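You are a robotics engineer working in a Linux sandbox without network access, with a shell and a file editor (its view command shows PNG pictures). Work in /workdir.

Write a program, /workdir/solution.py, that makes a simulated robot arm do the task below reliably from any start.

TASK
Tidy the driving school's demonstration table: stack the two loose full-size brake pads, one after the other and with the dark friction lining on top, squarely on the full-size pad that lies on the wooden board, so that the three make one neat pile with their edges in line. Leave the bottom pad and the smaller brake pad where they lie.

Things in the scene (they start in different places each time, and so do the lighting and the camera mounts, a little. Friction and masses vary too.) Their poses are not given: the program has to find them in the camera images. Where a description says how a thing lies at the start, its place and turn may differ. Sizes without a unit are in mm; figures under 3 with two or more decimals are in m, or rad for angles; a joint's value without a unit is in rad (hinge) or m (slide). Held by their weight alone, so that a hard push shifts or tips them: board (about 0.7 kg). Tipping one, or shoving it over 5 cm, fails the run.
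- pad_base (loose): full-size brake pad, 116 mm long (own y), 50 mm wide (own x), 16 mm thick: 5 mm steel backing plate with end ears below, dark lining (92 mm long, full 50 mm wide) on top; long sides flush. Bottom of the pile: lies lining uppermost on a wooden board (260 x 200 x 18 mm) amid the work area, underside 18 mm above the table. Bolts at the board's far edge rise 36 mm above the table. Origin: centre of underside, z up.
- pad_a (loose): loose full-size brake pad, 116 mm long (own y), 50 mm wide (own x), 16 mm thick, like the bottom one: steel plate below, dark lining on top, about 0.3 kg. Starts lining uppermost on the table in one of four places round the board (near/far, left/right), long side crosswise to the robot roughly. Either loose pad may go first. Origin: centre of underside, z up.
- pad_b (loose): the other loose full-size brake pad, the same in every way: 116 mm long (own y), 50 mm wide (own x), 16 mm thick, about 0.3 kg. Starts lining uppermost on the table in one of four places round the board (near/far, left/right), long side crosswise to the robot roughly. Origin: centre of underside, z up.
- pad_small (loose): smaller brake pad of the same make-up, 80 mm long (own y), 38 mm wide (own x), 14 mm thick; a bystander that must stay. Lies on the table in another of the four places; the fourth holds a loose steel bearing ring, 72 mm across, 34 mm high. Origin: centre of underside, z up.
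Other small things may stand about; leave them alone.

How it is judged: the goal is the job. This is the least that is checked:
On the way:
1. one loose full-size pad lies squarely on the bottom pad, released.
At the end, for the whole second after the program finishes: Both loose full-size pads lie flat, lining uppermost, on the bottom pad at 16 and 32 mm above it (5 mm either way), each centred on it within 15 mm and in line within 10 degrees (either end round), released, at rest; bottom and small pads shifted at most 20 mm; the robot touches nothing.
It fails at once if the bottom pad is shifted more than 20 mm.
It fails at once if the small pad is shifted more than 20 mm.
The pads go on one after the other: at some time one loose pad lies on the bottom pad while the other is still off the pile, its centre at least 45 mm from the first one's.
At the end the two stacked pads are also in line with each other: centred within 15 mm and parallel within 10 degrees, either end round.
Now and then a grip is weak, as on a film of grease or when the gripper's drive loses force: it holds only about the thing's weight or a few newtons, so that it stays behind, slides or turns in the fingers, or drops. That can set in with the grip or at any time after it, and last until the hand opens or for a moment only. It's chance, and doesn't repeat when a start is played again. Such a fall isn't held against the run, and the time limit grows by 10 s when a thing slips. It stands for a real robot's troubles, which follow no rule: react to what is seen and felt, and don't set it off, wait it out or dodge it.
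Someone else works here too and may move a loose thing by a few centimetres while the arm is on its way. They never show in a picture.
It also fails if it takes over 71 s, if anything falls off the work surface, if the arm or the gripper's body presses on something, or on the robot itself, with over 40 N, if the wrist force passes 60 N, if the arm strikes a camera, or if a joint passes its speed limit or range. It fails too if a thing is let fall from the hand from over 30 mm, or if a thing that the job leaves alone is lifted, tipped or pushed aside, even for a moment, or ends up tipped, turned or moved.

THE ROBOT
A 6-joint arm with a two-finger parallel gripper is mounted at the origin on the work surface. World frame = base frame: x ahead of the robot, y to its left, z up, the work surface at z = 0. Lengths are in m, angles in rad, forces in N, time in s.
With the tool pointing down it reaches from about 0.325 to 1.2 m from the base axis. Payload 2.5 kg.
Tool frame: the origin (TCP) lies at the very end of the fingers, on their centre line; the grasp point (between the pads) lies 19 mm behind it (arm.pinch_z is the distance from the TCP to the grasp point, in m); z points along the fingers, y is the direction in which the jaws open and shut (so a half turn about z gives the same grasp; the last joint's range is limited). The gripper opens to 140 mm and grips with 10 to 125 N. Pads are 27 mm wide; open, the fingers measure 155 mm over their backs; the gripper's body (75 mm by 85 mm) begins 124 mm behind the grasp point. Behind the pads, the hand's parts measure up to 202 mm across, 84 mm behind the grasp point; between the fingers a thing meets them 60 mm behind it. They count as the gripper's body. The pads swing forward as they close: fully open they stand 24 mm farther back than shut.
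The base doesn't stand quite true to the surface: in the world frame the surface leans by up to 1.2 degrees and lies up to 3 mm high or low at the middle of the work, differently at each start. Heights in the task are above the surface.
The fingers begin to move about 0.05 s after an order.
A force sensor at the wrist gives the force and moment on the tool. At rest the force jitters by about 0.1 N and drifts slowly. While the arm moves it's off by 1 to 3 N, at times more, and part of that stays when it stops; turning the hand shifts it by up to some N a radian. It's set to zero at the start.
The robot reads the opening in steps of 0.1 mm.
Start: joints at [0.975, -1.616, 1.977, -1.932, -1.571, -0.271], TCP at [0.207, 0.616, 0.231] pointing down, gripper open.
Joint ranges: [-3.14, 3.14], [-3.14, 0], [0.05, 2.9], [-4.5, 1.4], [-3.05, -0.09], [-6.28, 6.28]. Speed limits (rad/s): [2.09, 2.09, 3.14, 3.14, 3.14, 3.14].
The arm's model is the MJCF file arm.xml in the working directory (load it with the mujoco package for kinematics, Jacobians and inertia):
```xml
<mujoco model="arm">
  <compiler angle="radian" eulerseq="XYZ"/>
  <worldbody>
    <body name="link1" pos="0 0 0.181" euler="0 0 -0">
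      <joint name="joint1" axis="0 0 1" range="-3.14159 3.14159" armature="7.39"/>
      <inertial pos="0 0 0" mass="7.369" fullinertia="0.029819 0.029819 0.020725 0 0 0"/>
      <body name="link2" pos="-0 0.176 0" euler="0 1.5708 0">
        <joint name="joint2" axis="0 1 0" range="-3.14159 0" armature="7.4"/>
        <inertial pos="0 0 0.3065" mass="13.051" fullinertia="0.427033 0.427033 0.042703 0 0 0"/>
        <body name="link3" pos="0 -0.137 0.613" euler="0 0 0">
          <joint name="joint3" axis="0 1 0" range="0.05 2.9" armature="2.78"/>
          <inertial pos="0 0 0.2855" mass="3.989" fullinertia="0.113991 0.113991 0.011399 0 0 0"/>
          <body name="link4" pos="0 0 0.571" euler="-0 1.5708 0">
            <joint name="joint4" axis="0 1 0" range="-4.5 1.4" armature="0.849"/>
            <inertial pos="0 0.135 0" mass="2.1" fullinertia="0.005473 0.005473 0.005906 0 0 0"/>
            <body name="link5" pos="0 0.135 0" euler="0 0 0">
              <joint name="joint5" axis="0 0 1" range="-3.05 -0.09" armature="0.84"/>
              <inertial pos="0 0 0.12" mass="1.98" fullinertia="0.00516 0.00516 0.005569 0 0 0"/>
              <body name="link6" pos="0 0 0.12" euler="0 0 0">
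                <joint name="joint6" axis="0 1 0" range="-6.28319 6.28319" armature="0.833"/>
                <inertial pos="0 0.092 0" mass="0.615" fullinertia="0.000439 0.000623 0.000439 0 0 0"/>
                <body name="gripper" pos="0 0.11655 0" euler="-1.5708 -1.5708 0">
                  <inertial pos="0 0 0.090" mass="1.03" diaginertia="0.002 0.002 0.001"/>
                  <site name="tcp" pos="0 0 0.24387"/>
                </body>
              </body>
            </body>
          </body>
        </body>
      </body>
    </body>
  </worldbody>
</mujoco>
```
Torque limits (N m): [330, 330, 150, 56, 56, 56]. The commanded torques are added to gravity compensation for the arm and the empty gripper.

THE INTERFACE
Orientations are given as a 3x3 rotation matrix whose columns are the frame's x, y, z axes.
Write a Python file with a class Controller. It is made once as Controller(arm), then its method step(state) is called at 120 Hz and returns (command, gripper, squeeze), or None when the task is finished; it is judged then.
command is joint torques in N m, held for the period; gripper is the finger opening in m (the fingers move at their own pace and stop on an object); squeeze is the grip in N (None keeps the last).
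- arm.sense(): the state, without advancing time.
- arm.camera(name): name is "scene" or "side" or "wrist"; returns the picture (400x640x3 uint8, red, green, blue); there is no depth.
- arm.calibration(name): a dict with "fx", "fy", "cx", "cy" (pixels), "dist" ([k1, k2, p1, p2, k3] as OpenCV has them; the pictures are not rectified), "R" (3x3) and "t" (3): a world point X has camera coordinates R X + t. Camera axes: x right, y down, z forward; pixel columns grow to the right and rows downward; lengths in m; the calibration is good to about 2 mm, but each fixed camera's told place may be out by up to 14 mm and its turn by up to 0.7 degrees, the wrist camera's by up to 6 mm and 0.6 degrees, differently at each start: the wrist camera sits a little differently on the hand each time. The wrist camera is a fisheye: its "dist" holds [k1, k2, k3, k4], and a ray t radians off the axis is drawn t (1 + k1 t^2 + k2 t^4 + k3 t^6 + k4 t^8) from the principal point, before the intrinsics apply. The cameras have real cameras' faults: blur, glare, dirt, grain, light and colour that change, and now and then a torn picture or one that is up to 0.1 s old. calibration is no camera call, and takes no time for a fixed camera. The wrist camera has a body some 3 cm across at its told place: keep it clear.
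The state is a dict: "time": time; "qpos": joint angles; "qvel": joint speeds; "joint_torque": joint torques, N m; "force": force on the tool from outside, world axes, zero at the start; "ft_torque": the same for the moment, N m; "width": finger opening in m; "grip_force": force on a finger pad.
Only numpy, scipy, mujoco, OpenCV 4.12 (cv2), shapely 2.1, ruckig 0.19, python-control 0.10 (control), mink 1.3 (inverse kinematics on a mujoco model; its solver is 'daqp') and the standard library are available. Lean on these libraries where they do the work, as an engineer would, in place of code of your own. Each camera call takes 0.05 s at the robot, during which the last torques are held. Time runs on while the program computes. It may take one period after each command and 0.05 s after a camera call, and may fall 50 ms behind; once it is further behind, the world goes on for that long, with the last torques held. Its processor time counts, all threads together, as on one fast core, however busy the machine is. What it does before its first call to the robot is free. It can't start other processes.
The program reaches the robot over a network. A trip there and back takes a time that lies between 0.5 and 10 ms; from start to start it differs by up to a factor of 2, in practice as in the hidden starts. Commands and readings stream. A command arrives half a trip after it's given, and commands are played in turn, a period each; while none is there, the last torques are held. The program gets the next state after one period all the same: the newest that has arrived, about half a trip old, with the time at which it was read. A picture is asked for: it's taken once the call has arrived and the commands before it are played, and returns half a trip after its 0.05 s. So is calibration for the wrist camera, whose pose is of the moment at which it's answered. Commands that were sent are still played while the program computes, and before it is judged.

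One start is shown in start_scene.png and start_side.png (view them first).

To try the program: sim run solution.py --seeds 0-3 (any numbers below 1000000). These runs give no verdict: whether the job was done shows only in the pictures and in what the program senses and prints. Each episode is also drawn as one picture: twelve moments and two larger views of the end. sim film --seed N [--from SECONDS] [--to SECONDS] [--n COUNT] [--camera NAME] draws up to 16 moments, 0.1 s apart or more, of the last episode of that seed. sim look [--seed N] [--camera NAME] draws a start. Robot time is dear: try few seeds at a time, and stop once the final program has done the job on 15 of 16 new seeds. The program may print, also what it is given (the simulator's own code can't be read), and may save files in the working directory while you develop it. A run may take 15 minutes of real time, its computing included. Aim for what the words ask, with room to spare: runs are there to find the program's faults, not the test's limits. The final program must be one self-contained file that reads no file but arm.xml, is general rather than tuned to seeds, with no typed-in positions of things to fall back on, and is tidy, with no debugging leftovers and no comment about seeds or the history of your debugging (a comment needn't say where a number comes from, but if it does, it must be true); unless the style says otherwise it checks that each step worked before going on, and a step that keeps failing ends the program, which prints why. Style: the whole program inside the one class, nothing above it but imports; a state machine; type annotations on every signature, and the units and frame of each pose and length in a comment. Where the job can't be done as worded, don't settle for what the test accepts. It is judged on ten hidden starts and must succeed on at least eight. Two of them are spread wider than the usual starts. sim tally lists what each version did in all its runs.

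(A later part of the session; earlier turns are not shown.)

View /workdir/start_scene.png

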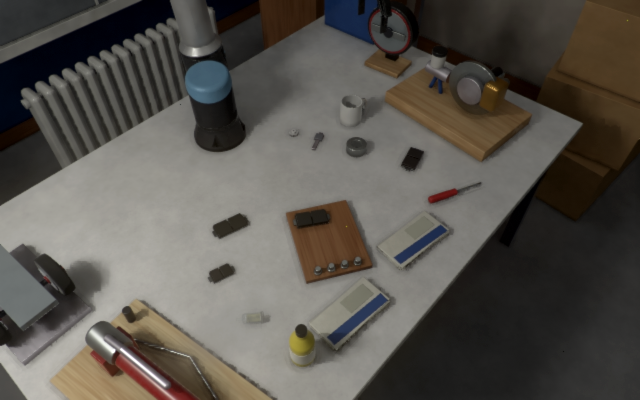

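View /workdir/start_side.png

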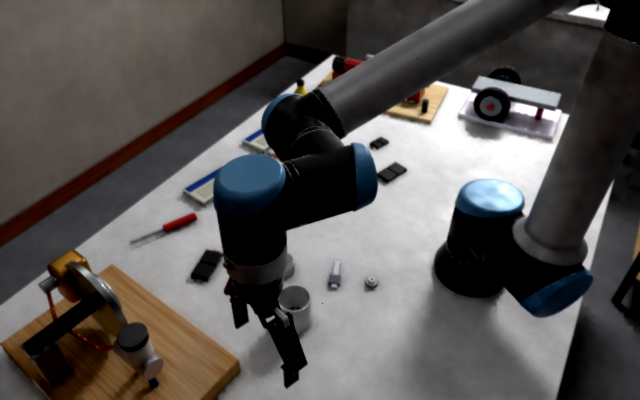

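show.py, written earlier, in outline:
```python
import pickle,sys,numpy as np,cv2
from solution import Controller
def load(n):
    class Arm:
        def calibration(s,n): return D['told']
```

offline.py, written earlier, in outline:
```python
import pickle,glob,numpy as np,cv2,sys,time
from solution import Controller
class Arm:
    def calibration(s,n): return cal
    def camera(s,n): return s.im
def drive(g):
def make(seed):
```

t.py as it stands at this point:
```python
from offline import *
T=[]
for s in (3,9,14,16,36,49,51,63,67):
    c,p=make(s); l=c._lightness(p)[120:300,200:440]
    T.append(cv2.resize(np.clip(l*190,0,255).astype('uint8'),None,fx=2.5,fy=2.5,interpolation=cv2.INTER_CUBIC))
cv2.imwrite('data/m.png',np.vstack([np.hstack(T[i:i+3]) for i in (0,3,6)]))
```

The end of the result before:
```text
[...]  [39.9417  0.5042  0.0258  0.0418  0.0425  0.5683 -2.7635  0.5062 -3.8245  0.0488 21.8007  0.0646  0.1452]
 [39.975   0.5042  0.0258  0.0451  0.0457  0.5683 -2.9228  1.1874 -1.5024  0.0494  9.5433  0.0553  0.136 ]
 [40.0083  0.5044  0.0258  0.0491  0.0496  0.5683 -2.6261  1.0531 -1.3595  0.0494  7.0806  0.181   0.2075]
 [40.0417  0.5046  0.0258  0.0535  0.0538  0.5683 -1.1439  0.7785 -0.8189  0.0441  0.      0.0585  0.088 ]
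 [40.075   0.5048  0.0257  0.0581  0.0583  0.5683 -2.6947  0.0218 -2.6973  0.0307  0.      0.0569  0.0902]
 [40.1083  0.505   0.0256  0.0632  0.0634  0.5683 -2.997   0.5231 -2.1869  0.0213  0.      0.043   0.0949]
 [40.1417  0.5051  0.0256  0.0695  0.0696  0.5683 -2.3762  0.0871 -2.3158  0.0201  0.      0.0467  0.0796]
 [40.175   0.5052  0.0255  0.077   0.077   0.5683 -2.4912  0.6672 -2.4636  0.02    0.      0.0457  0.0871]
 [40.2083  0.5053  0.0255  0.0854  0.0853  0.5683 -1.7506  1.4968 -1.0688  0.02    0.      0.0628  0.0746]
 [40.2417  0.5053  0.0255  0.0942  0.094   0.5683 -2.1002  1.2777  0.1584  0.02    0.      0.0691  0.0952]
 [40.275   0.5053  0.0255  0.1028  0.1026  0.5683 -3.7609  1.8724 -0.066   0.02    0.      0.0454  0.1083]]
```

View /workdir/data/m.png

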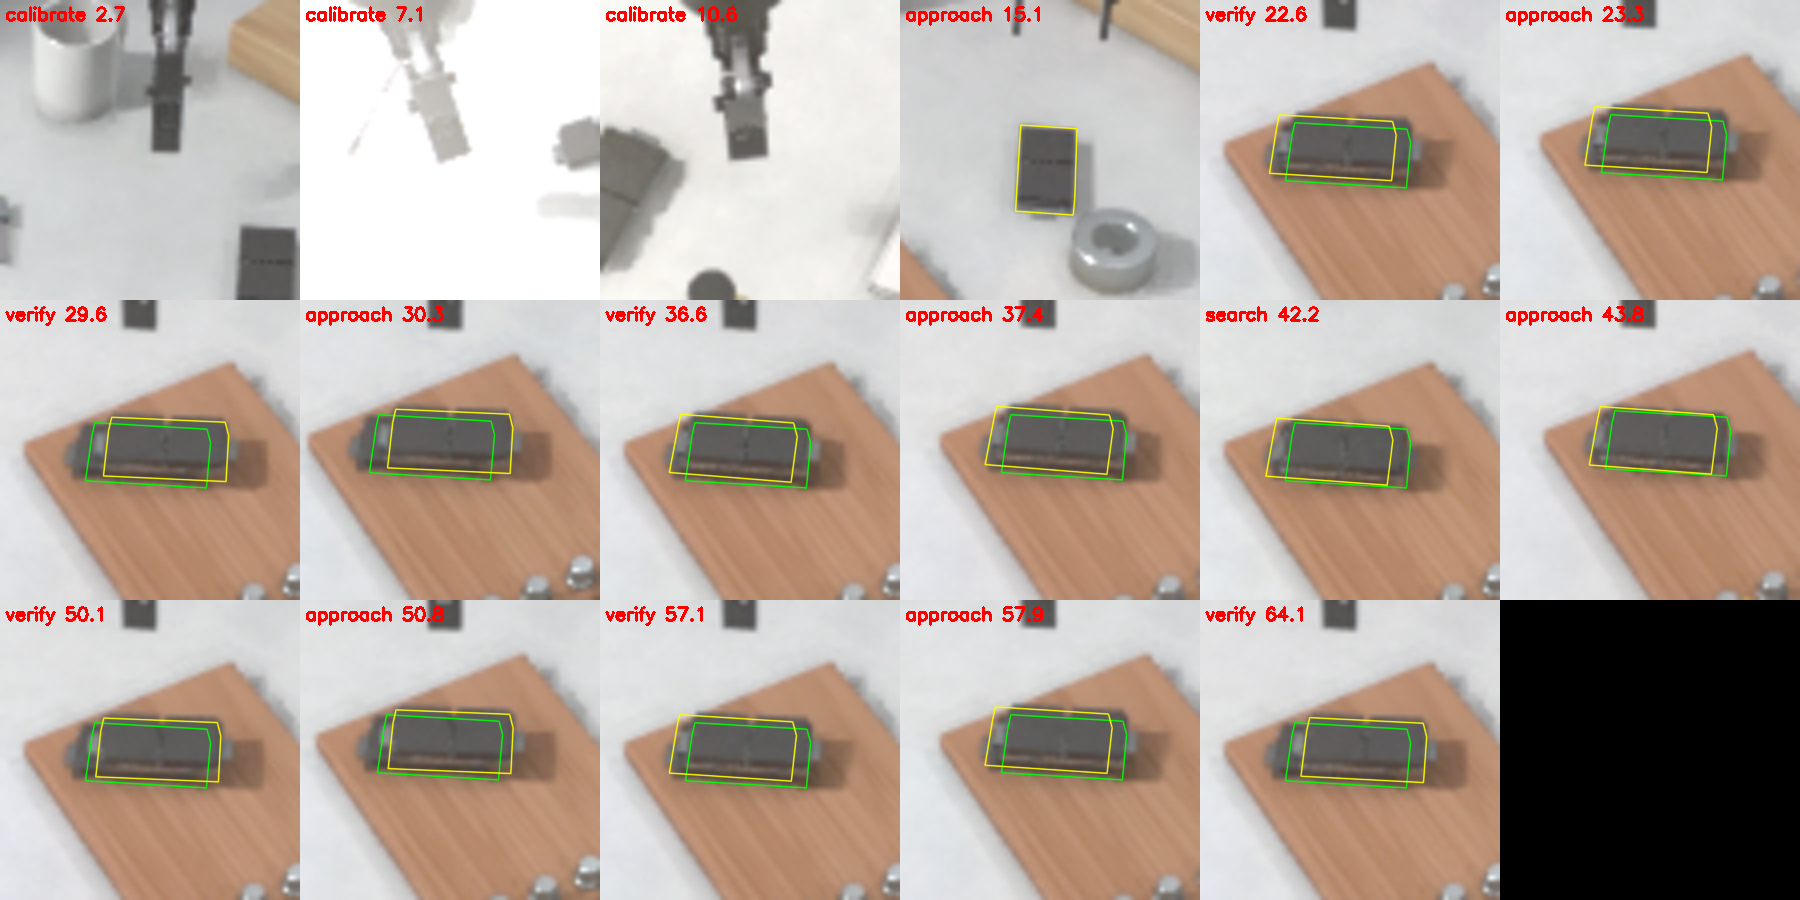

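```bash
cd /workdir; cat > t.py <<'E'
from show import *
D,c=load('r_-0.40916'); p=D['pics'][0]; q=D['pics'][4]; pic=setup(c,p); c.mount=q['mount']; c.table=q['table']; c._find_board(pic)
f=c._fit_outline; T=[]; L=c._lightness(pic)
def spy(light,ca,start,unit,hid):
    v,s=f(light,ca,start,unit,hid); o=np.round(ca(start).mean(0)-37).astype(int)
    im=cv2.resize(np.clip(L[o[1]:o[1]+75,o[0]:o[0]+75]*200,0,255).astype('uint8'),None,fx=4,fy=4,interpolation=cv2.INTER_CUBIC); im=cv2.cvtColor(im,8)
    for x,col in((start,(0,0,255)),(v,(0,255,0))): cv2.polylines(im,[cv2.convexHull(np.round(((ca(x)-o+.5)*4-.5)*16).astype(np.int32))],True,col,1,cv2.LINE_AA,4)
    cv2.putText(im,f'{s:.2f}',(5,20),0,.6,(0,0,255),2); T.append(im); return v,s
c._fit_outline=spy
c._find_all(L); T=T[:6]
import offline
for seed in (5,63,26):
    c,pic=offline.make(seed); f=c._fit_outline; c._fit_outline=spy; L=c._lightness(pic); c._find_board(pic); n=len(T); c._find_all(L); T=T[:n+6]
cv2.imwrite('data/m.png',np.vstack([np.hstack(T[i:i+6]) for i in range(0,24,6)]))
E
python t.py
```

View /workdir/data/m.png

View /workdir/pics/part_1_16.png

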